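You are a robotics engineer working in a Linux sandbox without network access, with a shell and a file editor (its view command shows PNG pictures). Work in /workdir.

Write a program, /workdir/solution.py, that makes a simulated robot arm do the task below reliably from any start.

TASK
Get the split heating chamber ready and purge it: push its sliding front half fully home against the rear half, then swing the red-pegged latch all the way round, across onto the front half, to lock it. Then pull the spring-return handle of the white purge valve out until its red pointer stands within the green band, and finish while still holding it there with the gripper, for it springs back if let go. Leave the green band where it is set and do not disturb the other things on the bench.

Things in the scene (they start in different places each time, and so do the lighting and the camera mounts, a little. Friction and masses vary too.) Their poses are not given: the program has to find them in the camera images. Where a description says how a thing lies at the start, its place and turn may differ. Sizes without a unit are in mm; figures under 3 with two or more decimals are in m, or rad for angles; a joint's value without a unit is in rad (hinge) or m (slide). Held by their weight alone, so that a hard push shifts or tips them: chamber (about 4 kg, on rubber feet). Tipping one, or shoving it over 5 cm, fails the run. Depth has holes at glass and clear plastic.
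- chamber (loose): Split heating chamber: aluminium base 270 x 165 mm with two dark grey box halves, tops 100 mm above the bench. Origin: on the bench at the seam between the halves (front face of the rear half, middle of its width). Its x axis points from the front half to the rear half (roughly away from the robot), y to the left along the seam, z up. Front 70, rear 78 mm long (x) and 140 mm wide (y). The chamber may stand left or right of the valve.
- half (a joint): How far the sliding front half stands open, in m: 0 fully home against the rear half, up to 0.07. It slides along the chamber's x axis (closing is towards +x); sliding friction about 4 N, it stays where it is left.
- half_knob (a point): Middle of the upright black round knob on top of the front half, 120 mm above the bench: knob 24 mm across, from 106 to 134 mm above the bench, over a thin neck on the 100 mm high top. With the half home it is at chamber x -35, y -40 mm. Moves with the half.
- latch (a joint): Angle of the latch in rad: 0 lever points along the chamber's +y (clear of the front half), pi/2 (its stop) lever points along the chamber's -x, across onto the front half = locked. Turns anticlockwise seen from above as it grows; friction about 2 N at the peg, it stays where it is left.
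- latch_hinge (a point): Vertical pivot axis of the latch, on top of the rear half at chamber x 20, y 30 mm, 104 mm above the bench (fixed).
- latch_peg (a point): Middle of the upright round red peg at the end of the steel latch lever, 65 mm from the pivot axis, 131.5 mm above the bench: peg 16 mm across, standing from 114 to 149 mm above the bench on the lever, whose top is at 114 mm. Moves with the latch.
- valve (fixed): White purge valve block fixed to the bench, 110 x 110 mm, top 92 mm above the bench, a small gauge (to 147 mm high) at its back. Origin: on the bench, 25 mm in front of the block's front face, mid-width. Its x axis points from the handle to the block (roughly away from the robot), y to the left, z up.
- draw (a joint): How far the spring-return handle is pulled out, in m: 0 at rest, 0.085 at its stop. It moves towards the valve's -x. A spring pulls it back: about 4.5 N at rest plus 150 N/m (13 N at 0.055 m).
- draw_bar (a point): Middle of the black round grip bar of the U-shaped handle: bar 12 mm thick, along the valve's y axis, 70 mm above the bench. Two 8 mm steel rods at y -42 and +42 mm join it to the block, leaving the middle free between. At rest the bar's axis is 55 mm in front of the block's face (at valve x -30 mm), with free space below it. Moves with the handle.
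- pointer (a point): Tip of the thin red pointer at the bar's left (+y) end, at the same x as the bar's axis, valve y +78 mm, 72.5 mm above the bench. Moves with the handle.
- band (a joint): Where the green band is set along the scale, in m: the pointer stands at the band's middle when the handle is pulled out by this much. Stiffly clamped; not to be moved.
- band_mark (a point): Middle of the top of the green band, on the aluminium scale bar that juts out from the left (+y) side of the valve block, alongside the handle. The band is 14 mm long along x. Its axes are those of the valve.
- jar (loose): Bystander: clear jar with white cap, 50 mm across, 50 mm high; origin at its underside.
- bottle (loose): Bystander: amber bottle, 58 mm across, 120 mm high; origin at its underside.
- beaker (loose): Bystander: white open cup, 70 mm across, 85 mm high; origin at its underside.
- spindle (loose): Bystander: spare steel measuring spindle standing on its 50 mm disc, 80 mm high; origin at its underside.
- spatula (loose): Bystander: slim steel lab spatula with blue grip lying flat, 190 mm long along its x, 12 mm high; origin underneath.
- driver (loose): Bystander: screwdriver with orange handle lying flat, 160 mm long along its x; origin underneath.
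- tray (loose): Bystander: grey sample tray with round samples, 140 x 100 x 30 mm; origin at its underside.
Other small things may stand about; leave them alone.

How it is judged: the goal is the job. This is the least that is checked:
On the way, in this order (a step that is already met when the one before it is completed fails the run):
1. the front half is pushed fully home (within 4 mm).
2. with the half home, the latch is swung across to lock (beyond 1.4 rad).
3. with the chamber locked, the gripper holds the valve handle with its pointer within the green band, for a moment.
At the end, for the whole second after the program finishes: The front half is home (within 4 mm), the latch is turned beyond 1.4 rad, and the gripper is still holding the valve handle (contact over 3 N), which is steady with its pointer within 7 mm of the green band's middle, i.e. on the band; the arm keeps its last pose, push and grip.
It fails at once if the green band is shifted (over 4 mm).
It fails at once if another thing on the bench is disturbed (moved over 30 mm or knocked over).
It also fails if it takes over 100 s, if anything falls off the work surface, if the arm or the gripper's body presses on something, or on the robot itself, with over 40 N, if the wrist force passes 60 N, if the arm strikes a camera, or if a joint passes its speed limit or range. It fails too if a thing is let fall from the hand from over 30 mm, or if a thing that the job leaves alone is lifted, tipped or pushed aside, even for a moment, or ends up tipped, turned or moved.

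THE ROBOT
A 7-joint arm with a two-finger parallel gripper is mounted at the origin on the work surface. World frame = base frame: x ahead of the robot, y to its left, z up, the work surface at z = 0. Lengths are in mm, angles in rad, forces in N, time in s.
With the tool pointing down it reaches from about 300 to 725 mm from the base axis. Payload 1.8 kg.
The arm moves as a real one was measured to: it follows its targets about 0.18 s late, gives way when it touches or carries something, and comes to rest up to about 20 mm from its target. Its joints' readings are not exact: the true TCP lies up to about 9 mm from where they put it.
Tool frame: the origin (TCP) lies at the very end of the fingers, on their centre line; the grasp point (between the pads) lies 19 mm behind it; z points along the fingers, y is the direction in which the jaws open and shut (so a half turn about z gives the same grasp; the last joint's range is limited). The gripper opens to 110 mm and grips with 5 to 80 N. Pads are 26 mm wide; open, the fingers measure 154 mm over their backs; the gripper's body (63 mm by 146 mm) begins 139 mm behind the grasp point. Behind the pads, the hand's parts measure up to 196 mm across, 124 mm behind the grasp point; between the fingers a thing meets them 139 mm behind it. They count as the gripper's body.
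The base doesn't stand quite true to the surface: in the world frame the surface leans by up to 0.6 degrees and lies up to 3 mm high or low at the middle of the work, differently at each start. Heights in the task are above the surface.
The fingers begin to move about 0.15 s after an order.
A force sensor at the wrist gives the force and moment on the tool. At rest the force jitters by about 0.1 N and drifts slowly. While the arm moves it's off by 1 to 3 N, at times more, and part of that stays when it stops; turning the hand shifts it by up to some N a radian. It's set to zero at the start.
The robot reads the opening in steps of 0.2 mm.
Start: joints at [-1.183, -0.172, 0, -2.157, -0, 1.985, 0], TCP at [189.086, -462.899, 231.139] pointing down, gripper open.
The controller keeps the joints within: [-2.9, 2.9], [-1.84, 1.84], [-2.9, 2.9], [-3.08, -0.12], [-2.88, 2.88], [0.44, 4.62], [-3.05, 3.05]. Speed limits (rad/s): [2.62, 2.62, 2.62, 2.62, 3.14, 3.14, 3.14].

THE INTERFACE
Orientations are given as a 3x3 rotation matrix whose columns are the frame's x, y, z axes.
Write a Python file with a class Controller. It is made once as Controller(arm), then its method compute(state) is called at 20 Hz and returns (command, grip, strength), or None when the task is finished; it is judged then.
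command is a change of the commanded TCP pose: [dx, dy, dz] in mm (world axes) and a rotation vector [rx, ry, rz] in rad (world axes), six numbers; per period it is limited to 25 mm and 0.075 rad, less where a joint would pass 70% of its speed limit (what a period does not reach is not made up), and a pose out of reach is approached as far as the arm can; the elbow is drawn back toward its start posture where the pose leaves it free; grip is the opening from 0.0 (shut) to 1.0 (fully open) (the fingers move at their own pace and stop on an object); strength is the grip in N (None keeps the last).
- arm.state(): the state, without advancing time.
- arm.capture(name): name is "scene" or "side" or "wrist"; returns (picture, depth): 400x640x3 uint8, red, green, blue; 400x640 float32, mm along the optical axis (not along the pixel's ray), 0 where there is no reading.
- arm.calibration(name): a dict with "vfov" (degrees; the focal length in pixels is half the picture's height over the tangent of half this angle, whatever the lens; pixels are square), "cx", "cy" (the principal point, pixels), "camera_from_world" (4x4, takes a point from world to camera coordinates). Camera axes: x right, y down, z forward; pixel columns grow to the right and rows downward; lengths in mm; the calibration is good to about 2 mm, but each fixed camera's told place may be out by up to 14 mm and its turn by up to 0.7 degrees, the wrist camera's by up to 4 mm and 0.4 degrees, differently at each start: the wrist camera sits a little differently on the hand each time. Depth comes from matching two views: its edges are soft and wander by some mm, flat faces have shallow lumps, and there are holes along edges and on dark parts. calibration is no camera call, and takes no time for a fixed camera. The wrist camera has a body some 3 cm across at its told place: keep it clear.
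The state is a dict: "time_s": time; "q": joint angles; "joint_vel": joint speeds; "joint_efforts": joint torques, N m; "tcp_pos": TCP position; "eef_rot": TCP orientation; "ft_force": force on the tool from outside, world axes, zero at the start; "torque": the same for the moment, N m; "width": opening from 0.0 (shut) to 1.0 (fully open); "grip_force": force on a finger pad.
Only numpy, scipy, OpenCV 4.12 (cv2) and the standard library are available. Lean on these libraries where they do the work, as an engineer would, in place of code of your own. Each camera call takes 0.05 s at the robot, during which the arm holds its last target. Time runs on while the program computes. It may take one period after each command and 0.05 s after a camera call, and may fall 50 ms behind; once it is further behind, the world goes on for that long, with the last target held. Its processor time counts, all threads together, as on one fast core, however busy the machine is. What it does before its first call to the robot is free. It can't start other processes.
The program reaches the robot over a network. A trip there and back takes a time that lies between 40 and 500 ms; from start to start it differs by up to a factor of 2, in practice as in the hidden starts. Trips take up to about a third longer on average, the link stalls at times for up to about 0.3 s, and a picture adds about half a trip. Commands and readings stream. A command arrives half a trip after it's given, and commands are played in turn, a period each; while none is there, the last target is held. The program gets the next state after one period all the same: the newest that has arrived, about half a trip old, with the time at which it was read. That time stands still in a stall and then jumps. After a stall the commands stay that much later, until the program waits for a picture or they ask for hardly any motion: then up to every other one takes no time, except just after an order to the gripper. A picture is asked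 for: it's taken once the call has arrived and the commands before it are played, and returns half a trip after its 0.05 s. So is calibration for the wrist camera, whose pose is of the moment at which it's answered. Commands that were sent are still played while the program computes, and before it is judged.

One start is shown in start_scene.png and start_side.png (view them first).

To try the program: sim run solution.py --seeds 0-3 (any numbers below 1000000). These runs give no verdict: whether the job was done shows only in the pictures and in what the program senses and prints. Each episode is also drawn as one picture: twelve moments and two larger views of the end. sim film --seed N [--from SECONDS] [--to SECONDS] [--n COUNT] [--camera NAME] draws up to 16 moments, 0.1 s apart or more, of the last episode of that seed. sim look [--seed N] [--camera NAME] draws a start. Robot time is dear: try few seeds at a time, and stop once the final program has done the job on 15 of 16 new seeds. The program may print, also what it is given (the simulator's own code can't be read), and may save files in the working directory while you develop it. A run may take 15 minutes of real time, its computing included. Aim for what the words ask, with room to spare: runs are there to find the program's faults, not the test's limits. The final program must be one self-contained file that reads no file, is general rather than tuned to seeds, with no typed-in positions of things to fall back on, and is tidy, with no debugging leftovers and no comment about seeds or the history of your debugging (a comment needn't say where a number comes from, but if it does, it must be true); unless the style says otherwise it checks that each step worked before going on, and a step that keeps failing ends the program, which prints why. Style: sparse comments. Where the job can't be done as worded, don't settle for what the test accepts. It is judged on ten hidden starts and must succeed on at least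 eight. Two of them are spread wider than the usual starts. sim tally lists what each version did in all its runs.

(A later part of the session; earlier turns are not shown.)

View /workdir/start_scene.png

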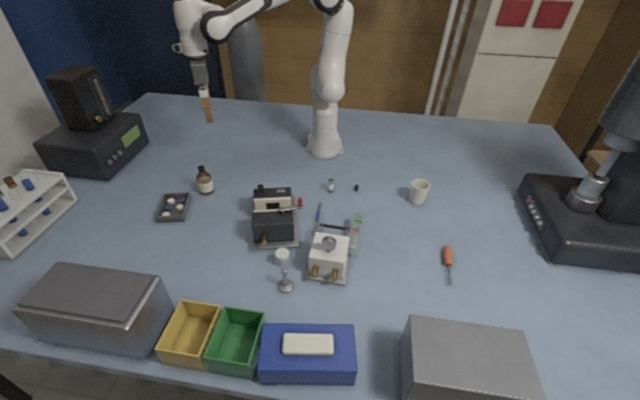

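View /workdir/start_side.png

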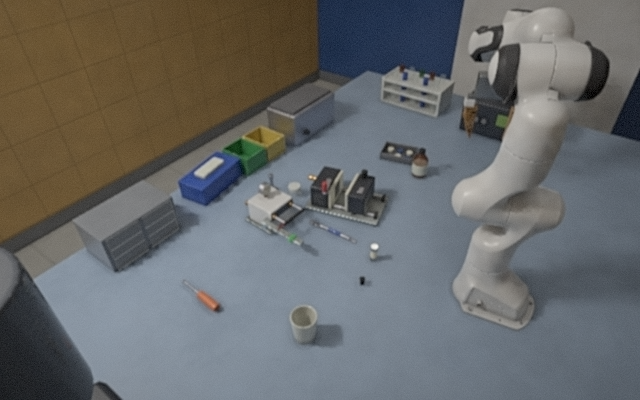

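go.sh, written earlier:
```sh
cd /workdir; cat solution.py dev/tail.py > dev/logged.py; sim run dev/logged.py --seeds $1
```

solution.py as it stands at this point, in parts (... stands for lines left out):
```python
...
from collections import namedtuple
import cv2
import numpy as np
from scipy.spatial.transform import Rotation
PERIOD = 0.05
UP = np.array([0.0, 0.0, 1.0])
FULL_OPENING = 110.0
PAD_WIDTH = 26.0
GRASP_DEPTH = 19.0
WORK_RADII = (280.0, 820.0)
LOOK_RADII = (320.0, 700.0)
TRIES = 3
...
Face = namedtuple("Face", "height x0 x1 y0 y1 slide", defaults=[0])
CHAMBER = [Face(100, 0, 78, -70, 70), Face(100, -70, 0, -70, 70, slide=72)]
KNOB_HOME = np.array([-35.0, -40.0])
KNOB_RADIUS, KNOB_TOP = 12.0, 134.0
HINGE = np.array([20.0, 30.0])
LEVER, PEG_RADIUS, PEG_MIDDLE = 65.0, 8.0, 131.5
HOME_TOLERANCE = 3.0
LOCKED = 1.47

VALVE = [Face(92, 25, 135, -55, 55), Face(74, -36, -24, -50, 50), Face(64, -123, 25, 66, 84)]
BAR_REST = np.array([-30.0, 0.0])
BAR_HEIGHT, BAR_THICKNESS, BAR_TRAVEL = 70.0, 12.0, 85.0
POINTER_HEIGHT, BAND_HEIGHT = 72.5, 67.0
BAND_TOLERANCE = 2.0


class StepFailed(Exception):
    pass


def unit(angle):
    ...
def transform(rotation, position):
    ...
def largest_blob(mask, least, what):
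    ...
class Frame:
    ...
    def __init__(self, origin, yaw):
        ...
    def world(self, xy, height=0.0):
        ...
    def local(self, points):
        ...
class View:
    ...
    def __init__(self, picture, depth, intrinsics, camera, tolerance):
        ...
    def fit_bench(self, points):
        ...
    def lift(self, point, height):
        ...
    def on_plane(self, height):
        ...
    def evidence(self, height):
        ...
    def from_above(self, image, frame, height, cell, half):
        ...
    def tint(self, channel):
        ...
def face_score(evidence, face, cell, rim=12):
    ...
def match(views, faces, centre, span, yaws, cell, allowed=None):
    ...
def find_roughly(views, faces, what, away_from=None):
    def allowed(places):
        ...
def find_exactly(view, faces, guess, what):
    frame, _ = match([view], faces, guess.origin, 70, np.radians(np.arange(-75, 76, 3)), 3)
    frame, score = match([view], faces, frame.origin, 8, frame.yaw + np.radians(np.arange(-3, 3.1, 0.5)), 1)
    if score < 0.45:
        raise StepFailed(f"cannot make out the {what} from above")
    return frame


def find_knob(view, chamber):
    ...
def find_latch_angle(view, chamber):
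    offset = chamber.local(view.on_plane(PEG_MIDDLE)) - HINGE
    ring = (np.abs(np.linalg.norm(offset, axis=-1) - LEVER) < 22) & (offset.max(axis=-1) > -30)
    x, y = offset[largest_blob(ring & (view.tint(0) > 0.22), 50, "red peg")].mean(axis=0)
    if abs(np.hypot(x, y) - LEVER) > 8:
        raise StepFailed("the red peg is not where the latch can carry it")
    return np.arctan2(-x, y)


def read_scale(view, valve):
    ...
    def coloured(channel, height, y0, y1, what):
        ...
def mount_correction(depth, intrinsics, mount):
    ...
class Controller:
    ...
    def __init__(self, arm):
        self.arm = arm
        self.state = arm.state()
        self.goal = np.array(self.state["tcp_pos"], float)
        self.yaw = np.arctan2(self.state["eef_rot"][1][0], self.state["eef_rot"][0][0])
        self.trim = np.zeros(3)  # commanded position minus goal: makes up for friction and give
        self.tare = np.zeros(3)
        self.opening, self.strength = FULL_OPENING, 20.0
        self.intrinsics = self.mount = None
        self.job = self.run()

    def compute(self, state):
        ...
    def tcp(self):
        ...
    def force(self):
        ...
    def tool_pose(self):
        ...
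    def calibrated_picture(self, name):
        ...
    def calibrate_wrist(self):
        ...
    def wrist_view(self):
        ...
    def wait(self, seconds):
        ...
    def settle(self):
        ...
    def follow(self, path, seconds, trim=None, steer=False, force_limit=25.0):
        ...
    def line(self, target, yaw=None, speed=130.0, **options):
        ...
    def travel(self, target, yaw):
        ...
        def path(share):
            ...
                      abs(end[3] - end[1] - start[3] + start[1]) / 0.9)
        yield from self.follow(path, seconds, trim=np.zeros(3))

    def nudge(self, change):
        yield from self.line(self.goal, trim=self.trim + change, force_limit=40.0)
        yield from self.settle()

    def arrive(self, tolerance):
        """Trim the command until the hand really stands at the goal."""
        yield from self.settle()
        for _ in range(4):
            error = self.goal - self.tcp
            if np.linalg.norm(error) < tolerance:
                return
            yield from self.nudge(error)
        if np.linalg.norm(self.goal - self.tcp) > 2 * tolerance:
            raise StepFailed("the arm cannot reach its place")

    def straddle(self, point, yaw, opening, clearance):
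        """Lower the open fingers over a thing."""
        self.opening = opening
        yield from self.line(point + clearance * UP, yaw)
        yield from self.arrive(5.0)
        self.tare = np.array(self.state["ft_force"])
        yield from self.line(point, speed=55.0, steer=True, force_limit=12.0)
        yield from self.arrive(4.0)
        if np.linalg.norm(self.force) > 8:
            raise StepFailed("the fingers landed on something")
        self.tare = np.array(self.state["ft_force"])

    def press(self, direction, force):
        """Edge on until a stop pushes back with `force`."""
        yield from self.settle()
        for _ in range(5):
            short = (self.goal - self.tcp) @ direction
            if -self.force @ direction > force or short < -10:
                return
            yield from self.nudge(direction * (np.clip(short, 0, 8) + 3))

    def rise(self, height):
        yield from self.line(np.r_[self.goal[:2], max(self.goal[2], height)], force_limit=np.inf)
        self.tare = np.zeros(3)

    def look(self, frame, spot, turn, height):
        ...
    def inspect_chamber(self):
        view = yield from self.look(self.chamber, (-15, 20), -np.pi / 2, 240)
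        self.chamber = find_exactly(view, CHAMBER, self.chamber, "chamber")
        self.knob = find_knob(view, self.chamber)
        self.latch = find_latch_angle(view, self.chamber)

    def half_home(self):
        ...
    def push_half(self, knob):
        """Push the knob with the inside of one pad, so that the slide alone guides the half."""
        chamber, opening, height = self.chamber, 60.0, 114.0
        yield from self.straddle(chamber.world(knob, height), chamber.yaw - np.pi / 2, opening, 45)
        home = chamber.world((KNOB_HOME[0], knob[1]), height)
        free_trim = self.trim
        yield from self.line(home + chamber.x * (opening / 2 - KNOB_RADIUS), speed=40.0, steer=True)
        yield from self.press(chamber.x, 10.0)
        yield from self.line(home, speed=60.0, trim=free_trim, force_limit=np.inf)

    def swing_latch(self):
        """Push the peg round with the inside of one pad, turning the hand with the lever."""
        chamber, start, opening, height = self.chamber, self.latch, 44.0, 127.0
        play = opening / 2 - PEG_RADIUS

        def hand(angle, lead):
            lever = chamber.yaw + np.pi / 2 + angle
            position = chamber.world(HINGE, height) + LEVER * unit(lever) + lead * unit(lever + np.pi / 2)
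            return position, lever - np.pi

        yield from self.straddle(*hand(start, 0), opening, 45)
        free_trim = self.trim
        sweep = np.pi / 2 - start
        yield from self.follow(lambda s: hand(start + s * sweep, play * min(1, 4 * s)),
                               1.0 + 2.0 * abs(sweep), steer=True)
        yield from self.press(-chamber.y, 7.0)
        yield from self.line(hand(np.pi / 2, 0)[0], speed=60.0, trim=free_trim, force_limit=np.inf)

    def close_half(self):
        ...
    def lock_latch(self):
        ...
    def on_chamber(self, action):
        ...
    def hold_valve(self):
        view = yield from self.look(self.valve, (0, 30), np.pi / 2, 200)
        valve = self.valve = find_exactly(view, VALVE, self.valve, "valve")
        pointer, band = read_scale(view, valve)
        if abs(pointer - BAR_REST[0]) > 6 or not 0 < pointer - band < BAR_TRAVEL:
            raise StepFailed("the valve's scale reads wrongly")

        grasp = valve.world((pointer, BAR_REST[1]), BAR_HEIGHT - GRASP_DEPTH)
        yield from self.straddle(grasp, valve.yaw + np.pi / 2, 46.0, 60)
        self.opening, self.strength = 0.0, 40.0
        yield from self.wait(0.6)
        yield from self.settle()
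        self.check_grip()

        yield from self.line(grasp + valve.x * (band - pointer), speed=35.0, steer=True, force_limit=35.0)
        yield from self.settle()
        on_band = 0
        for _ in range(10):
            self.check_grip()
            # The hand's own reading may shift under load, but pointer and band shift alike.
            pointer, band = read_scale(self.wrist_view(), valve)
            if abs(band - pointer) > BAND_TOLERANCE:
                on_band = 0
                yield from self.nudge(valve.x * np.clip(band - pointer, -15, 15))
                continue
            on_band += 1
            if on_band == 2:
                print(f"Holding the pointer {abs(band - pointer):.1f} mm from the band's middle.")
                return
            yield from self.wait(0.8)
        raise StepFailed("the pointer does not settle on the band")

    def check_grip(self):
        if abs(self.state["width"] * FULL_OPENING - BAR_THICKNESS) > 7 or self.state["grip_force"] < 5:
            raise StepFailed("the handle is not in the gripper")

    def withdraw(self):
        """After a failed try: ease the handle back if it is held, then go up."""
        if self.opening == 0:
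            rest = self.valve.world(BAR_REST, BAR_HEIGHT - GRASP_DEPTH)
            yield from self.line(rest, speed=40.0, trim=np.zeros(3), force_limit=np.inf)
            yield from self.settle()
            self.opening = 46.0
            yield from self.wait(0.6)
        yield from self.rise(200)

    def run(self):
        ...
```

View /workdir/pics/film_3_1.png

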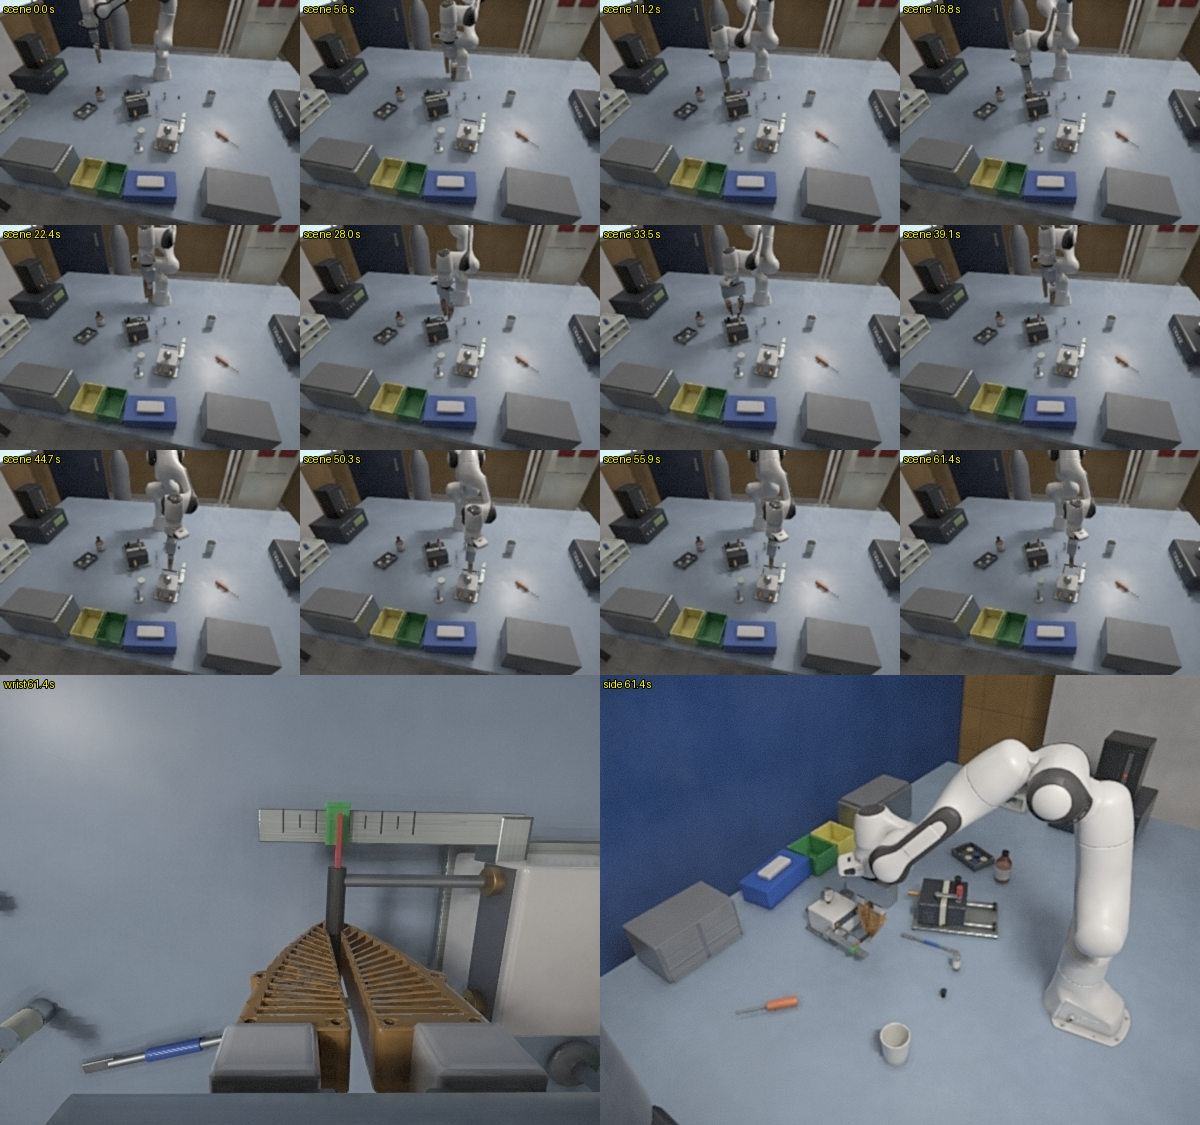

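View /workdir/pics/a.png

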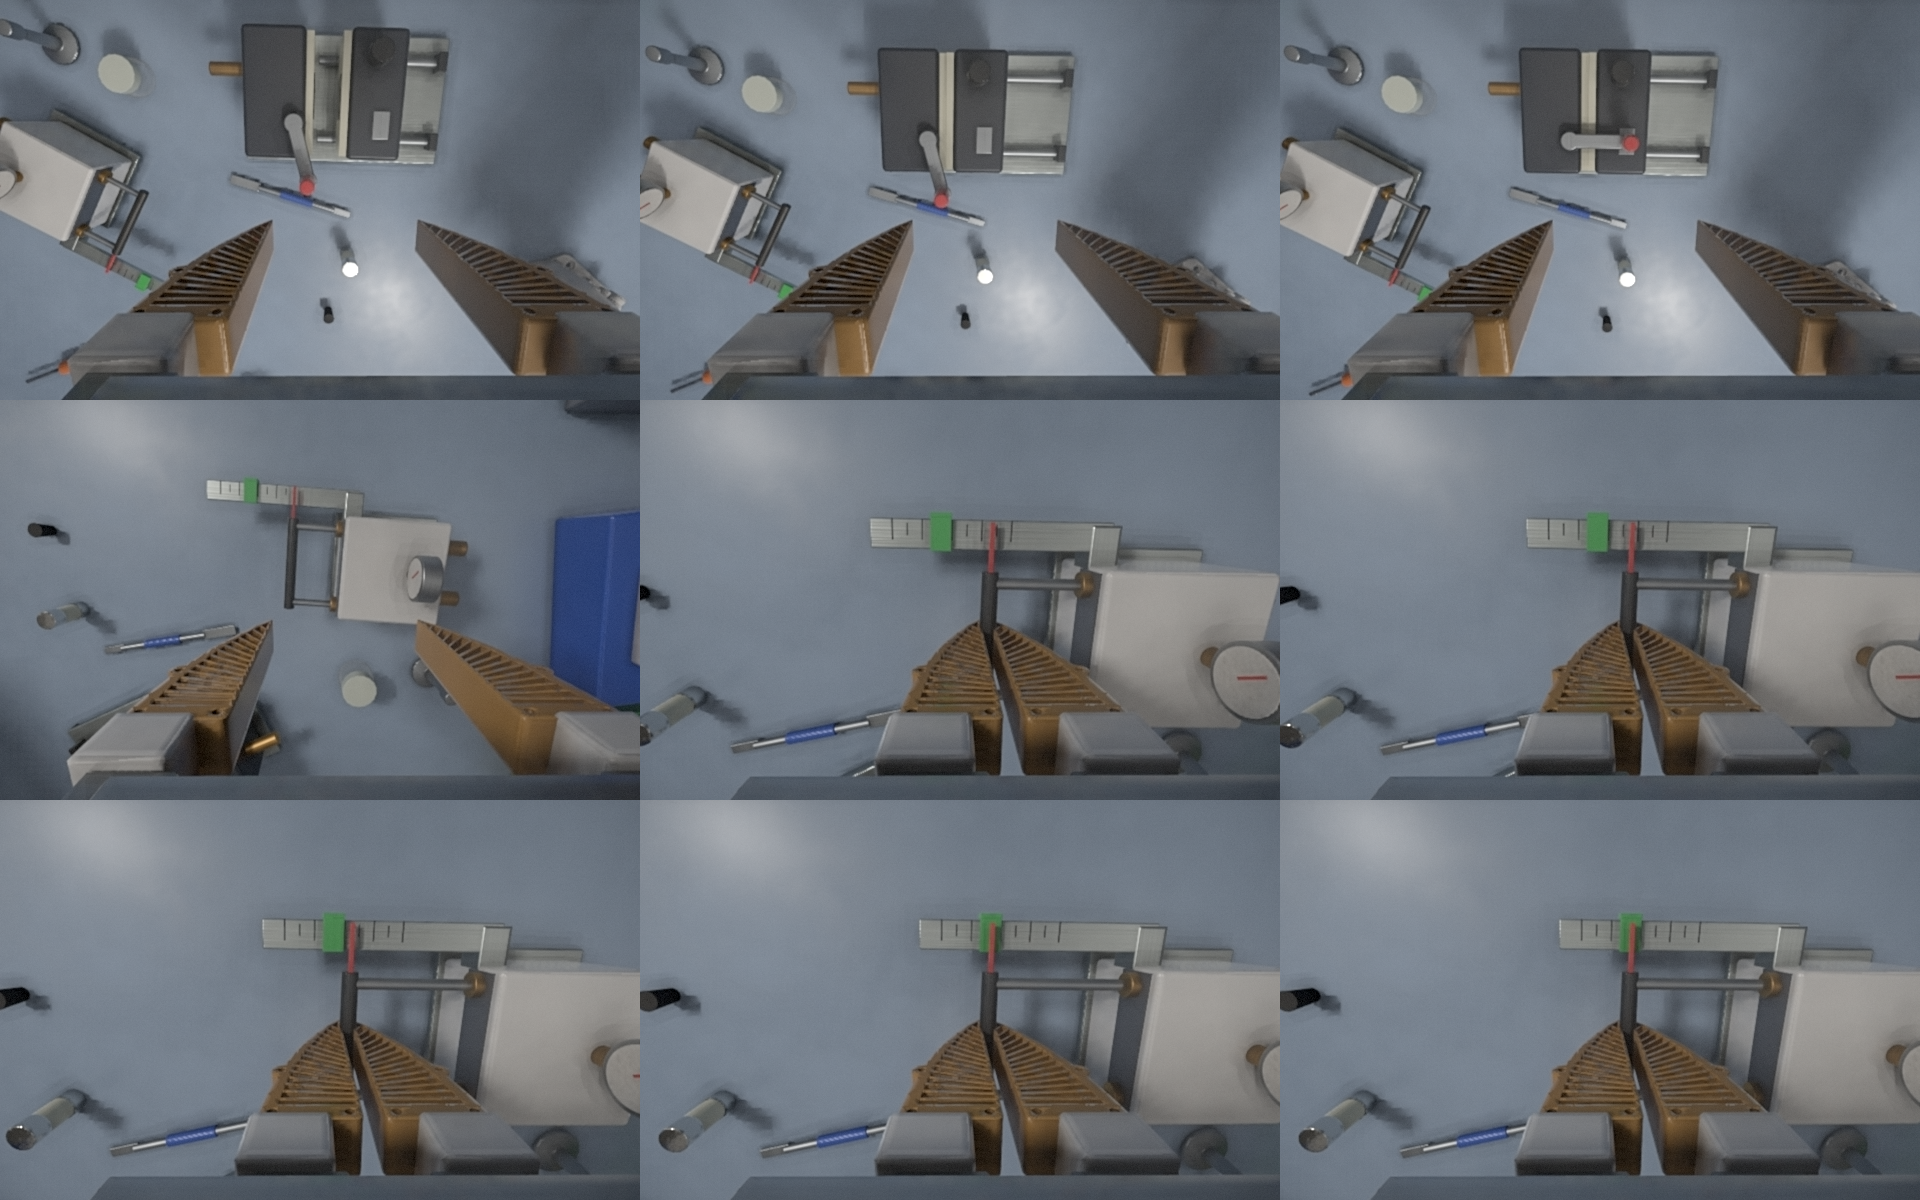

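```bash
cd /workdir; python3 - <<'E'
s=open('solution.py').read()
def rep(a,b):
    global s
    assert s.count(a)==1,a
    s=s.replace(a,b)
a=s.index("    def press(");b=s.index("    def rise(")
s=s[:a]+'''    def press(self, direction, lead, force):
        """Lean on by `lead`, then edge on until a stop pushes back with `force` or stalls the hand."""
        yield from self.nudge(direction * lead)
        for _ in range(4):
            before = self.tcp
            short = (self.goal - before) @ direction
            if -self.force @ direction > force + 5 * (short > 3) or short < -15:
                return
            yield from self.nudge(direction * (np.clip(short, 0, 8) + 8))
            if short < 3 and (self.tcp - before) @ direction < 2.5:
                return

'''+s[b:]
rep("self.press(chamber.x, 10.0)","self.press(chamber.x, 26.0, 10.0)")
rep("self.press(-chamber.y, 7.0)","self.press(-chamber.y, 18.0, 7.0)")
rep("yield from self.line(self.goal, trim=self.trim + change, force_limit=40.0)",
"""goal, yaw = self.goal, self.yaw
        yield from self.follow(lambda _: (goal, yaw), 0.15 + np.linalg.norm(change) / 60,
                               trim=self.trim + change, force_limit=40.0)""")
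rep("""        self.knob = find_knob(view, self.chamber)
        self.latch = find_latch_angle(view, self.chamber)""","        self.knob, self.latch = find_knob(view, self.chamber), find_latch_angle(view, self.chamber)")
rep("(-15, 20), -np.pi / 2, 240","(5, 15), -np.pi / 2, 250")
rep("score < 0.45","score < 0.4")
rep("BAND_TOLERANCE = 2.0","BAND_TOLERANCE = 2.0\nSPRING_PRELOAD, SPRING_RATE = 4.5, 0.15")
rep("TRIES = 3","ARM_GIVE = 2.3  # mm per N\nTRIES = 3")
a=s.index("        yield from self.line(grasp + valve.x");b=s.index("    def check_grip")
s=s[:a]+'''        give = ARM_GIVE * (SPRING_PRELOAD + SPRING_RATE * (pointer - band))
        yield from self.line(grasp + valve.x * (band - pointer), speed=35.0,
                             trim=self.trim - give * valve.x, steer=True, force_limit=35.0)
        yield from self.settle()
        yield from self.centre_pointer()

    def centre_pointer(self):
        """Correct the pull until two pictures in a row show the pointer at the band's middle."""
        previous = np.inf
        for _ in range(12):
            self.check_grip()
            pointer, band = read_scale(self.wrist_view(), self.valve)
            error = band - pointer
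            if abs(error) > BAND_TOLERANCE:
                stuck = abs(error - previous) < 1.0
                step = error * (1 + ARM_GIVE * SPRING_RATE) + 3 * stuck * np.sign(error)
                yield from self.nudge(self.valve.x * np.clip(step, -25, 25))
            elif abs(previous) > BAND_TOLERANCE:
                yield from self.wait(0.8)
            else:
                print(f"Holding the pointer {abs(error):.1f} mm from the band's middle.")
                return
            previous = error
        raise StepFailed("the pointer does not settle on the band")

'''+s[b:]
open('solution.py','w').write(s)
E
bash dev/go.sh 2-5
```

```text
seed 2: ran (49.12 s, 1.42 s of it while the program computed)
  peaks (forces smoothed over 0.04 s; joint_speed as a share of its limit): {'wrist_N': 46.13, 'joint_speed': 0.42}
  printed:
       mount_correction [ 3.32 -0.56  0.83]
       match [541.3 303.1  -2.6] 0.262 0.63
       match [ 481.7 -272.3  -11.2] -0.175 0.37
      7.4 inspect_chamber/look err [ 3.8  3.9 -5. ] trim [0. 0. 0.] F [ 0.2 -0.2  0.1] w 110.0 g 0 q7 2.03
       match [541.1 284.8   3.9] 0.157 0.8
       match [542.1 285.    3.9] 0.183 0.81
       find_knob [-86.98 -39.91]
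       find_latch_angle -0.13
     10.4 push_half/straddle/arrive err [ 3.1  1.9 -3. ] trim [0. 0. 0.] F [ 0.1 -0.1 -0.1] w 59.9 g 0 q7 1.87
     12.1 push_half/straddle/arrive err [ 2.4 -3.1 -0.1] trim [-2.5 -1.2 -0.1] F [0.2 0.2 0.2] w 59.9 g 0 q7 1.87
     15.3 push_half/press/nudge err [-0.1  5.4 -0.9] trim [-5.6 26.7  0.1] F [ 0.3 -7.9  3.7] w 60.1 g 4 q7 1.84
     16.2 push_half/press/nudge err [-0.   5.5 -1.4] trim [-5.6 34.7  0.1] F [  0.7 -10.    4.5] w 60.1 g 5 q7 1.84
     19.3 inspect_chamber/look err [-0.3  0.6 -4. ] trim [-0.  0.  0.] F [ 0.1  0.1 -0.1] w 110.0 g 0 q7 2.02
       match [545.5 282.5   4.3] 0.157 0.57
       match [544.4 283.3   4.2] 0.166 0.59
       find_knob [-34.63 -39.68]
       find_latch_angle -0.12
     22.0 swing_latch/straddle/arrive err [ 6.1 -3.  -3.2] trim [-0.  0.  0.] F [ 0.5 -0.2  0. ] w 44.0 g 0 q7 2.11
     23.2 swing_latch/straddle/arrive/nudge err [-0.9  1.2  0.7] trim [-6.1  3.   3.2] F [ 0.2 -0.1  0. ] w 44.0 g 0 q7 2.11
     24.8 swing_latch/straddle/arrive err [-1.5  2.3 19.7] trim [-5.7  2.2  2.8] F [ 1.2 -1.5 10.3] w 44.0 g 5 q7 2.11
     26.0 swing_latch/straddle/arrive/nudge err [-2.9  6.5 18.8] trim [ -4.1  -0.2 -16.9] F [ 1.8 -1.6 20.2] w 44.0 g 10 q7 2.11
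     27.1 swing_latch/straddle/arrive/nudge err [-3.2  6.9 18.3] trim [ -1.2  -6.7 -35.7] F [ 2.  -1.5 28.8] w 44.0 g 14 q7 2.11
     28.3 swing_latch/straddle/arrive/nudge err [-3.3  6.6 17.9] trim [  1.9 -13.6 -54. ] F [ 2.1 -1.2 37.5] w 44.0 g 19 q7 2.11
     29.4 swing_latch/straddle/arrive/nudge err [-3.6  7.  17.6] trim [  5.3 -20.2 -71.9] F [ 2.8 -1.6 45.8] w 44.0 g 23 q7 2.11
    lock_latch, try 1: the arm cannot reach its place.
    lock_latch, try 2: the hand met an unexpected resistance.
     32.1 inspect_chamber/look err [ 2.1  5.2 -1.5] trim [0. 0. 0.] F [ 0.1 -0.2 -0.1] w 110.0 g 0 q7 2.06
       match [547.3 283.8   4.3] 0.157 0.58
       match [544.2 284.2   4.2] 0.183 0.59
       find_knob [-35.47 -39.73]
       find_latch_angle -0.18
     34.6 swing_latch/straddle/arrive err [ 7.  -2.5 -3. ] trim [0. 0. 0.] F [ 0.2 -0.1 -0.2] w 44.0 g 0 q7 2.15
     35.8 swing_latch/straddle/arrive/nudge err [1.3 3.1 0.6] trim [-7.   2.5  3. ] F [ 0.2  0.3 -0. ] w 44.0 g 0 q7 2.15
     37.4 swing_latch/straddle/arrive err [-0.7  1.9  2.2] trim [-7.9  0.5  2.7] F [-0.4 -0.3  0.1] w 44.0 g 0 q7 2.16
     43.0 swing_latch/press/nudge err [ 1.1 45.3 13.4] trim [  4.7 -22.3  -5.8] F [-5.5 21.2 10.1] w 43.8 g 12 q7 0.36
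     46.7 inspect_chamber/look err [ 0.8  0.9 -3.6] trim [-0.  0.  0.] F [ 0.1 -0.3 -0.5] w 110.0 g 0 q7 2.00
       match [544.2 284.2   4.3] 0.209 0.58
       match [543.2 284.1   4.3] 0.183 0.59
       find_knob [-34.62 -39.26]
       find_latch_angle -0.19
    lock_latch, try 3: the latch has not locked the front half.
    Giving up: the latch has not locked the front half.
seed 3: ran (51.51 s, 1.52 s of it while the program computed)
  peaks (forces smoothed over 0.04 s; joint_speed as a share of its limit): {'wrist_N': 12.66, 'joint_speed': 0.42}
  printed:
       mount_correction [1.09 0.39 0.27]
       match [ 509.5 -201.   -10.2] -0.175 0.46
       match [582.4 126.3  -9.6] -0.175 0.41
      5.6 inspect_chamber/look err [ 5.1  1.6 -4. ] trim [0. 0. 0.] F [ 0.3  0.5 -0.4] w 110.0 g 0 q7 1.49
       match [ 503.9 -218.1    0.7] -0.314 0.83
       match [ 504.9 -218.4    0.7] -0.305 0.82
       find_knob [-67.67 -39.74]
       find_latch_angle 0.12
      8.5 push_half/straddle/arrive err [-3.9 -1.6  1.1] trim [0. 0. 0.] F [ 0.7  0.2 -0.2] w 59.9 g 0 q7 1.38
     10.1 push_half/straddle/arrive err [-0.2 -0.8 -0.3] trim [ 2.7  0.9 -0.5] F [-0.3 -0.2  0.4] w 59.9 g 0 q7 1.38
     12.8 push_half/press/nudge err [-2.3  4.8 -1. ] trim [ 3.5 27.3 -0.3] F [-1.1 -8.   4.1] w 60.1 g 4 q7 1.38
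     13.9 push_half/press/nudge err [-2.3  4.9 -1.5] trim [ 3.5 35.3 -0.3] F [ -1.3 -10.5   4.8] w 60.1 g 5 q7 1.38
     16.8 inspect_chamber/look err [-0.1  5.6 -5.5] trim [ 0.  0. -0.] F [ 0.3  0.1 -0.6] w 110.0 g 0 q7 1.62
       match [ 503.9 -221.3    0.7] -0.314 0.59
       match [ 505.8 -221.9    0.8] -0.305 0.59
       find_knob [-35.64 -38.42]
       find_latch_angle 0.14
     19.2 swing_latch/straddle/arrive err [-3.1 -3.4 -5.2] trim [ 0.  0. -0.] F [ 0.3  0.1 -0.5] w 44.0 g 0 q7 1.51
     20.2 swing_latch/straddle/arrive/nudge err [1.  2.  0.2] trim [3.1 3.4 5.2] F [ 0.3 -0.1 -0.6] w 44.0 g 0 q7 1.50
     21.8 swing_latch/straddle/arrive err [0.  0.2 5. ] trim [2.6 1.9 5.1] F [-0.   0.2  0.6] w 44.0 g 0 q7 1.50
     22.8 swing_latch/straddle/arrive/nudge err [ 0.1 -0.3  1.5] trim [2.6 1.8 0.1] F [-0.2  0.4  0.3] w 44.0 g 0 q7 1.50
     27.9 swing_latch/press/nudge err [1.9 0.7 1. ] trim [ -3.7 -16.4   6.7] F [ 1.3  6.8 -2.6] w 44.2 g 3 q7 -0.09
     28.9 swing_latch/press/nudge err [1.8 0.4 1. ] trim [ -3.7 -25.1   6.7] F [ 2.1 10.2 -4.1] w 44.2 g 5 q7 -0.10
     32.6 inspect_chamber/look err [ 0.3  1.6 -4. ] trim [ 0.  0. -0.] F [ 0.6  0.  -0.4] w 110.0 g 0 q7 1.61
       match [ 506.8 -219.     0.7] -0.314 0.58
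       match [ 505.8 -218.7    0.7] -0.305 0.59
       find_knob [-34.75 -40.05]
       find_latch_angle 1.59
     37.9 hold_valve/look err [ 0.6  9.4 -1.7] trim [-0. -0. -0.] F [-0.5  0.5 -0.2] w 110.0 g 0 q7 -1.25
       match [589.4 115.6   0.6] -0.209 0.71
       match [590.5 116.4   0.6] -0.201 0.74
       read_scale [-30.1  -76.35]
     40.6 hold_valve/straddle/arrive err [ 0.   2.6 -1.2] trim [-0. -0. -0.] F [-0.6  0.4 -0.1] w 46.1 g 0 q7 -1.16
     42.7 hold_valve/straddle/arrive err [-0.2  0.9 -0. ] trim [ 0.6 -1.9  0. ] F [ 0.4  0.3 -0. ] w 46.1 g 0 q7 -1.16
     44.0 hold_valve err [-0.9  2.4 -0.3] trim [ 0.6 -1.9  0. ] F [-0.6  1.5  3.2] w 8.6 g 40 q7 -1.16
     46.2 hold_valve err [-0.7 -5.9 -0.8] trim [ 1.4 24.4  0.5] F [ -2.2 -10.7  -2.6] w 8.6 g 40 q7 -1.12
       read_scale [-70.78 -80.03]
     48.0 hold_valve/centre_pointer/nudge err [-0.8  3.3 -0.9] trim [ 1.4 36.8  0.5] F [ -2.1 -12.5  -3.2] w 8.6 g 40 q7 -1.12
       read_scale [-80.32 -79.99]
       read_scale [-80.31 -79.96]
    Holding the pointer 0.3 mm from the band's middle.
seed 4: ran (60.88 s, 1.68 s of it while the program computed)
  peaks (forces smoothed over 0.04 s; joint_speed as a share of its limit): {'wrist_N': 12.44, 'joint_speed': 0.43}
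  printed:
       mount_correction [-0.76  1.15 -0.19]
       match [650.  90.  16.] 0.0 0.55
       match [ 569.9 -117.2   17.5] -0.087 0.36
      7.6 inspect_chamber/look err [ 1.1  1.4 -3.3] trim [0. 0. 0.] F [-0.5 -0.1 -0.2] w 110.0 g 0 q7 1.90
       match [658.   80.1   2.7] -0.105 0.81
       match [657.8  78.1   2.7] -0.122 0.81
       find_knob [-81.69 -39.67]
       find_latch_angle 0.3
     11.2 push_half/straddle/arrive err [ 2.7  3.1 -3.4] trim [0. 0. 0.] F [-0.6  0.1  0.1] w 59.9 g 0 q7 1.81
     12.4 push_half/straddle/arrive/nudge err [ 0.5  1.3 -0.1] trim [-2.7 -3.1  3.4] F [-0.5 -0.   0.1] w 59.9 g 0 q7 1.81
     14.2 push_half/straddle/arrive err [ 1.2 -5.4  3.1] trim [-3.3 -3.8  3.4] F [0.1 0.2 0. ] w 59.9 g 0 q7 1.81
     15.3 push_half/straddle/arrive/nudge err [ 1.  -3.9 -0.1] trim [-4.5  1.6  0.3] F [ 0.1  0.  -0.3] w 59.9 g 0 q7 1.81
     16.3 push_half/straddle/arrive/nudge err [ 0.5 -2.2 -0.3] trim [-5.5  5.5  0.4] F [ 0.2 -0.2 -0.2] w 59.9 g 0 q7 1.81
     19.4 push_half/press/nudge err [-1.9  5.  -1.6] trim [-5.6 32.7  0.6] F [ 0.4 -9.1  3.4] w 60.1 g 5 q7 1.78
     20.5 push_half/press/nudge err [-1.8  5.  -2.2] trim [-5.6 40.7  0.6] F [  0.6 -11.4   4.1] w 60.1 g 6 q7 1.78
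     23.7 inspect_chamber/look err [-1.7  0.4 -3.8] trim [-0. -0.  0.] F [-0.3 -0.   0.2] w 110.0 g 0 q7 1.95
       match [660.7  77.8   2.9] -0.105 0.58
       match [658.8  78.    2.9] -0.113 0.58
       find_knob [-35.11 -39.12]
       find_latch_angle 0.31
     26.1 swing_latch/straddle/arrive err [-1.5 -2.  -4.7] trim [-0. -0.  0.] F [-0.2  0.2  0.5] w 44.0 g 0 q7 1.65
     27.2 swing_latch/straddle/arrive/nudge err [-1.   0.6 -1.9] trim [1.5 2.  4.7] F [-0.3  0.1  0.1] w 44.0 g 0 q7 1.64
     29.0 swing_latch/straddle/arrive err [ 2.  -0.6  4.1] trim [1.6 1.5 4.8] F [ 0.1 -0.3 -0.1] w 44.0 g 0 q7 1.64
     30.1 swing_latch/straddle/arrive/nudge err [ 0.6 -0.5  1.9] trim [-0.4  2.2  0.7] F [0.1 0.  0. ] w 44.0 g 0 q7 1.64
     34.9 swing_latch/press/nudge err [ 0.9 -1.   1.5] trim [ -1.7 -14.2   8.1] F [ 0.7  4.3 -2.2] w 44.0 g 2 q7 0.29
     35.9 swing_latch/press/nudge err [ 1.  -1.2  1.3] trim [ -1.7 -22.2   8.1] F [ 0.5  6.7 -2. ] w 44.2 g 3 q7 0.27
     39.8 inspect_chamber/look err [ 4.4  2.6 -3.4] trim [-0.  0.  0.] F [-0.6  0.  -0. ] w 110.0 g 0 q7 1.91
       match [658.8  78.    3.1] -0.105 0.58
       match [658.9  79.    3.1] -0.113 0.58
       find_knob [-34.78 -40.4 ]
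       find_latch_angle 1.57
     45.6 hold_valve/look err [ 3.4 -3.4 -3.4] trim [-0. -0.  0.] F [ 0.6 -1.5  0. ] w 110.0 g 0 q7 -1.75
       match [ 585.  -132.7    1.9] -0.209 0.69
       match [ 585.2 -131.7    1.8] -0.192 0.73
       read_scale [-29.05 -73.84]
     48.5 hold_valve/straddle/arrive err [ 0.2 -2.6 -4. ] trim [-0. -0.  0.] F [ 0.9 -1.8  0. ] w 46.1 g 0 q7 -1.63
     50.6 hold_valve/straddle/arrive err [ 1.2  4.2 -0.3] trim [-0.2  1.1 -0. ] F [-0.1  0.2 -0.3] w 46.1 g 0 q7 -1.63
     51.6 hold_valve/straddle/arrive/nudge err [-0.   3.8 -0.2] trim [-1.4 -3.   0.3] F [-0.2  0.3  0. ] w 46.1 g 0 q7 -1.63
     52.9 hold_valve err [ 0.   1.9 -0.2] trim [-1.4 -3.   0.3] F [0.2 2.5 2.7] w 8.6 g 40 q7 -1.62
     55.2 hold_valve err [-0.4 -7.7 -0.2] trim [-1.4 22.7  0.5] F [  0.8 -10.3  -2.9] w 8.6 g 40 q7 -1.62
       read_scale [-66.13 -75.64]
     57.1 hold_valve/centre_pointer/nudge err [-0.5  1.8 -0.2] trim [-1.4 35.5  0.5] F [  0.8 -11.7  -3.8] w 8.6 g 40 q7 -1.62
       read_scale [-75.47 -76.05]
       read_scale [-75.48 -76.03]
    Holding the pointer 0.6 mm from the band's middle.
seed 5: ran (50.19 s, 1.62 s of it while the program computed)
  peaks (forces smoothed over 0.04 s; joint_speed as a share of its limit): {'wrist_N': 10.83, 'joint_speed': 0.43}
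  printed:
       mount_correction [-2.24 -0.18 -0.56]
       match [ 619.2 -219.6    1.2] 0.262 0.51
       match [467.4 309.    3.1] -0.175 0.32
      5.8 inspect_chamber/look err [-0.2  2.1 -3.4] trim [0. 0. 0.] F [0.6 0.1 0.2] w 110.0 g 0 q7 1.08
       match [ 614.6 -226.7   -1.4] 0.209 0.82
       match [ 614.8 -227.7   -1.4] 0.209 0.82
       find_knob [-99.16 -40.28]
       find_latch_angle 0.23
      8.8 push_half/straddle/arrive err [-0.4 -2.  -0. ] trim [0. 0. 0.] F [0.1 0.3 0.2] w 59.9 g 0 q7 0.89
     10.6 push_half/straddle/arrive err [-0.  -0.5 -0.2] trim [0.2 1.3 0. ] F [ 0.   0.  -0.1] w 59.9 g 0 q7 0.89
     14.1 push_half/press/nudge err [-4.3  6.  -0.6] trim [ 3.2 27.6  0.1] F [-2.9 -7.2  3.2] w 60.1 g 4 q7 0.95
     15.1 push_half/press/nudge err [-4.4  6.  -1. ] trim [ 3.2 35.6  0.1] F [ -3.  -10.    3.7] w 60.1 g 5 q7 0.96
     18.3 inspect_chamber/look err [ 5.8  8.  -2.6] trim [-0. -0.  0.] F [0.1 0.  0.1] w 110.0 g 0 q7 1.11
       match [ 614.8 -227.7   -1.4] 0.209 0.59
       match [ 615.8 -227.5   -1.4] 0.209 0.59
       find_knob [-35.22 -39.9 ]
       find_latch_angle 0.24
     20.7 swing_latch/straddle/arrive err [-0.8 -2.1 -4.2] trim [-0. -0.  0.] F [ 0.4 -0.   0.3] w 44.0 g 0 q7 0.93
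     22.3 swing_latch/straddle/arrive err [-0.1 -0.3 -0.3] trim [ 0.6  1.2 -0. ] F [-0.4 -0.  -0.4] w 44.0 g 0 q7 0.93
     27.2 swing_latch/press/nudge err [-5.4 -0.2  1.8] trim [ -3.8 -13.1   6.8] F [-1.   3.6 -0.1] w 44.0 g 2 q7 -0.57
     28.2 swing_latch/press/nudge err [-5.5 -0.4  1.6] trim [ -3.8 -21.1   6.8] F [-1.2  6.1  0.2] w 44.2 g 3 q7 -0.58
     31.8 inspect_chamber/look err [ 4.2  5.7 -7. ] trim [0. 0. 0.] F [0.2 0.1 0.2] w 110.0 g 0 q7 1.10
       match [ 615.8 -227.5   -1.4] 0.209 0.59
       match [ 614.6 -226.7   -1.4] 0.209 0.59
       find_knob [-33.53 -39.39]
       find_latch_angle 1.57
     36.6 hold_valve/look err [ 2.3 -0.6 -2.8] trim [ 0. -0.  0.] F [-1.6 -0.5  0.2] w 110.0 g 0 q7 -0.89
       match [479.8 308.8   1.2] -0.262 0.72
       match [480.5 307.6   1.2] -0.262 0.75
       read_scale [-29.44 -65.75]
     39.5 hold_valve/straddle/arrive err [-1.2  3.3 -1.7] trim [ 0. -0.  0.] F [-1.4 -0.4  0.1] w 46.1 g 0 q7 -0.71
     41.4 hold_valve/straddle/arrive err [-0.1  0.9  0.3] trim [ 1.1 -2.3 -0. ] F [ 0.5 -0.1  0.2] w 46.1 g 0 q7 -0.71
     42.7 hold_valve err [-0.8  4.9 -0.4] trim [ 1.1 -2.3 -0. ] F [-1.1  3.   3.8] w 8.6 g 40 q7 -0.71
     44.8 hold_valve err [-0.9 -3.5 -0.3] trim [ 1.8 20.5  0.4] F [-2.5 -8.7  0.1] w 8.6 g 40 q7 -0.64
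       read_scale [-61.66 -70.83]
     46.6 hold_valve/centre_pointer/nudge err [-1.   5.7 -0.3] trim [ 1.8 32.8  0.4] F [ -2.6 -10.3  -0.6] w 8.6 g 40 q7 -0.63
       read_scale [-70.93 -70.72]
       read_scale [-70.94 -70.69]
    Holding the pointer 0.2 mm from the band's middle.
seed 2 drawn, picture: /workdir/pics/film_7_2.png
seed 3 drawn, picture: /workdir/pics/film_7_3.png
seed 4 drawn, picture: /workdir/pics/film_7_4.png
seed 5 drawn, picture: /workdir/pics/film_7_5.png
4 run
```

```bash
cd /workdir; ls data; python3 - <<'E'
import pickle,glob,numpy as np,cv2
rows=[]
for f in sorted(glob.glob('data/r_*')):
    log,caps=pickle.load(open(f,'rb')); print(f,log[-1][0]['time_s'])
    rows.append(np.hstack([cv2.resize(c['im'][20:260,200:440,::-1],None,fx=2,fy=2,interpolation=cv2.INTER_CUBIC) for c in caps[3:6]]))
cv2.imwrite('pics/a.png',np.vstack(rows[1:]))
E
```

View /workdir/pics/a.png

```text
p1_0.pkl
r_000_810.pkl
r_001_937.pkl
r_002_88.pkl
r_003_312.pkl
r_004_429.pkl
data/r_000_810.pkl 59.5417
data/r_001_937.pkl 47.5333
data/r_002_88.pkl 48.0667
data/r_003_312.pkl 49.4167
data/r_004_429.pkl 58.6333
```

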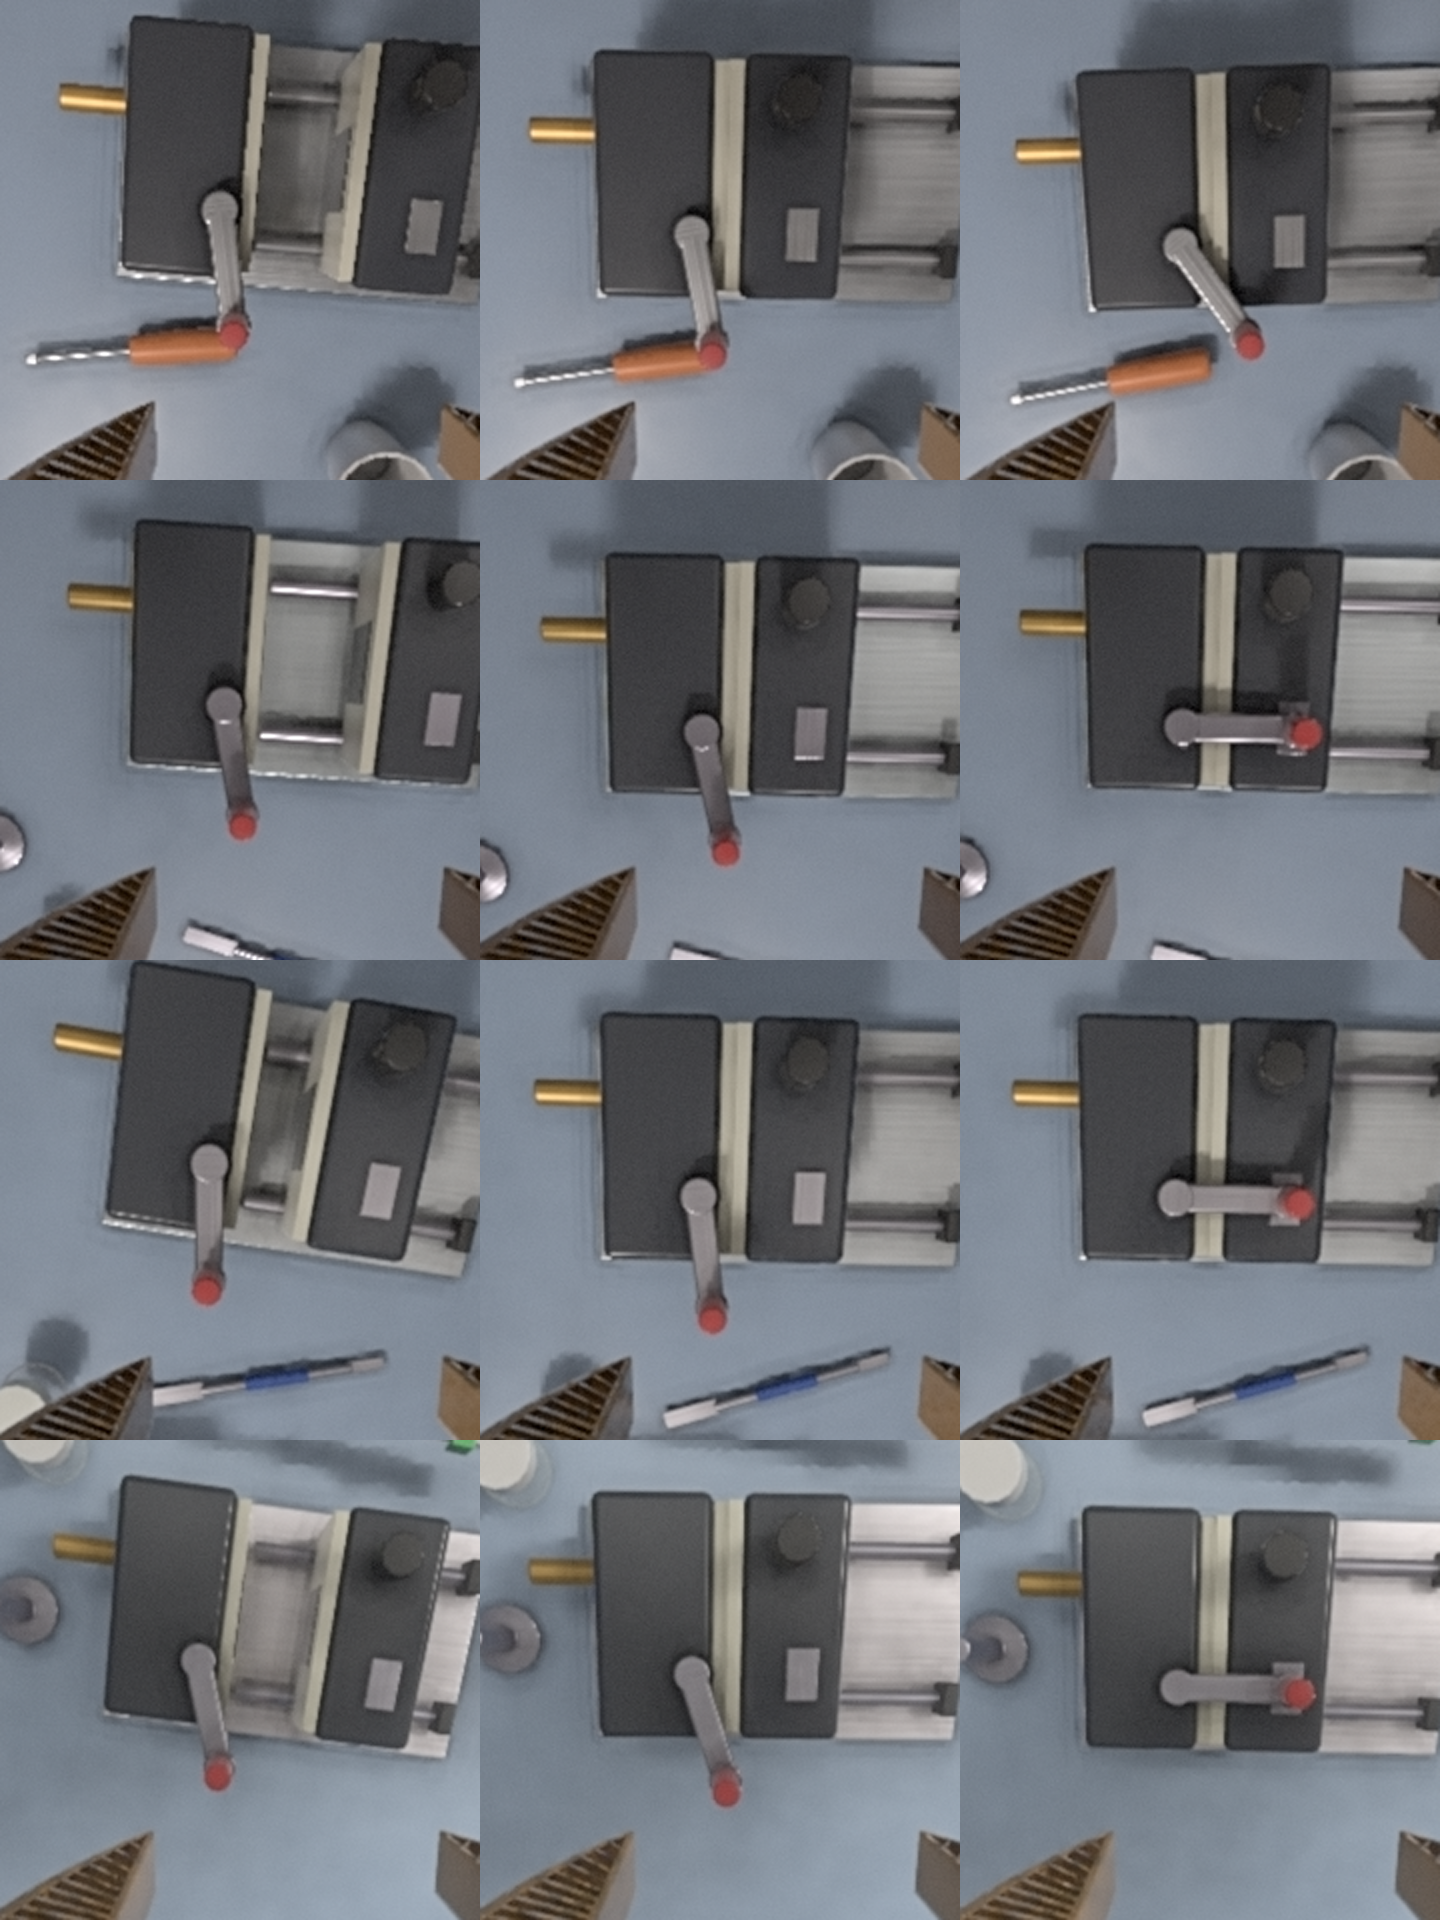

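```bash
cd /workdir; python3 - <<'E'
s=open('solution.py').read()
def rep(a,b):
    global s
    assert s.count(a)==1,a
    s=s.replace(a,b)
rep("""    x, y = offset[largest_blob(ring & (view.tint(0) > 0.22), 50, "red peg")].mean(axis=0)
""","""    red, green, blue = view.picture.transpose(2, 0, 1)
    orange = green - blue > 0.3 * (red - blue)
    low = view.heights < 100
    x, y = offset[largest_blob(ring & (view.tint(0) > 0.22) & ~orange & ~low, 50, "red peg")].mean(axis=0)
""")
rep("""    if abs(np.hypot(x, y) - LEVER) > 8:
        raise StepFailed("the red peg is not where the latch can carry it")
    return np.arctan2(-x, y)""","""    angle = np.arctan2(-x, y)
    if abs(np.hypot(x, y) - LEVER) > 8 or abs(angle - np.pi / 4) > np.pi / 4 + 0.15:
        raise StepFailed("the red peg is not where the latch can carry it")
    return angle""")
a=s.index("    def arrive(");b=s.index("    def press(")
s=s[:a]+'''    def arrive(self, tolerance):
        """Trim the command until the hand really stands at the goal, touching nothing."""
        yield from self.settle()
        for nudges in range(5):
            if np.linalg.norm(self.force) > 7:
                raise StepFailed("the fingers landed on something")
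            error = self.goal - self.tcp
            if np.linalg.norm(error) < tolerance + max(nudges - 1, 0):
                self.tare = np.array(self.state["ft_force"])
                return
            if nudges < 4:
                yield from self.nudge(error)
        raise StepFailed("the arm cannot reach its place")

    def straddle(self, point, yaw, opening, clearance):
        """Lower the open fingers over a thing."""
        self.opening = opening
        yield from self.line(point + clearance * UP, yaw)
        yield from self.arrive(5.0)
        yield from self.line(point, speed=55.0, steer=True, force_limit=12.0)
        yield from self.arrive(4.5)

'''+s[b:]
rep("""        self.tare = np.zeros(3)

    def look""","""
    def look""")
rep("""        yield from self.line(np.r_[self.goal[:2], max(self.goal[2], height)], force_limit=np.inf)
""","""        target = np.r_[self.goal[:2], max(self.goal[2], height)]
        yield from self.line(target, trim=self.trim * [1, 1, 0], force_limit=np.inf)
""")
rep("""        yield from self.settle()
        return self.wrist_view()""","""        yield from self.settle()
        self.tare = np.array(self.state["ft_force"])
        return self.wrist_view()""")
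rep("        yield from self.rise(200)\n","        yield from self.rise(200)\n        yield from self.settle()\n")
open('solution.py','w').write(s)
E
cat > dev/off2.py <<'E'
import pickle,sys,glob,numpy as np
sys.path.insert(0,'.');import solution as S;from solution import *
np.set_printoptions(precision=1,suppress=True)
def K(c): f=200/np.tan(np.radians(c['vfov']/2));return np.array([[f,0,c['cx']],[0,f,c['cy']],[0,0,1]])
def V(c,t): return View(c['im'],c['d'],K(c['cal']),np.linalg.inv(c['cal']['camera_from_world']),t)
m0=S.match;rec=[]
def m(views,faces,centre,span,yaws,cell,allowed=None):
    r=m0(views,faces,centre,span,yaws,cell,allowed)
    if allowed:
        r2=m0(views,faces,centre,span,yaws,cell,lambda p:allowed(p)&(np.linalg.norm(r[0].local(p),axis=-1)>70))
        print('  best',r[0].origin[:2],round(r[0].yaw,2),'%.2f'%r[1],' second',r2[0].origin[:2],round(r2[0].yaw,2),'%.2f'%r2[1],end='')
    return r
S.match=m
for f in sorted(glob.glob(sys.argv[1])):
    log,caps=pickle.load(open(f,'rb'));print(f[5:10],end='')
    vs=[V(c,10) for c in caps[1:3]];ch=find_roughly(vs,CHAMBER,'c');va=find_roughly(vs,VALVE,'v',ch);print()
    for c in caps[3:]:
        if c['st']['tcp_pos'][2]>225:
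            v=View(c['im'],c['d'],c['K'],c['cam'],5);fr=find_exactly(v,CHAMBER,Frame(*c['chamber']),'c')
            off=fr.local(v.on_plane(149))-HINGE;top=(abs(v.heights-149)<6)&(np.linalg.norm(off,axis=-1)<80);x,y=off[top].mean(0)
            print('      latch %.2f depth-only %.2f r %.1f n %d'%(find_latch_angle(v,fr),np.arctan2(-x,y),np.hypot(x,y),top.sum()))
E
python3 dev/off2.py 'data/r_*'
```

```text
r_000  best [ 466.6 -105.1] 0.44 0.47  second [ 371.4 -149.5] 0.44 0.24  best [640. 145.] 0.0 0.37  second [691.   65.7] 1.22 0.22
      latch 0.24 depth-only 0.28 r 61.8 n 134
      latch 0.26 depth-only 0.30 r 62.6 n 106
      latch 1.57 depth-only 1.58 r 63.4 n 162
r_001  best [541.3 303.1] 0.26 0.63  second [420.5 270.7] 0.26 0.33  best [ 481.7 -272.3] -0.17 0.37  second [ 530.7 -360.1] 1.22 0.25
      latch 0.18 depth-only 0.20 r 62.6 n 128
      latch 0.23 depth-only 0.26 r 63.6 n 110
      latch 0.62 depth-only 0.64 r 64.0 n 110
      latch 1.58 depth-only 1.58 r 64.5 n 140
r_002  best [ 619.2 -219.6] 0.26 0.51  second [ 490.1 -259.3] 0.26 0.29  best [467.4 309. ] -0.17 0.32  second [522.7 217.4] 1.22 0.21
      latch 0.23 depth-only 0.23 r 63.4 n 125
      latch 0.24 depth-only 0.24 r 63.5 n 95
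      latch 1.57 depth-only 1.58 r 64.1 n 151
r_003  best [ 509.5 -201. ] -0.17 0.46  second [ 401.1 -181.9] -0.17 0.27  best [582.4 126.3] -0.17 0.41  second [639.7  41.8] 1.22 0.22
      latch 0.12 depth-only 0.14 r 62.6 n 128
      latch 0.14 depth-only 0.16 r 63.2 n 124
      latch 1.59 depth-only 1.59 r 63.8 n 154
r_004  best [650.  90.] 0.0 0.55  second [530.  90.] 0.0 0.31  best [ 569.9 -117.2] -0.09 0.36  second [ 631.5 -199.9] 1.22 0.23
      latch 0.30 depth-only 0.33 r 62.9 n 87
      latch 0.31 depth-only 0.33 r 63.3 n 125
      latch 1.57 depth-only 1.59 r 64.8 n 121
```

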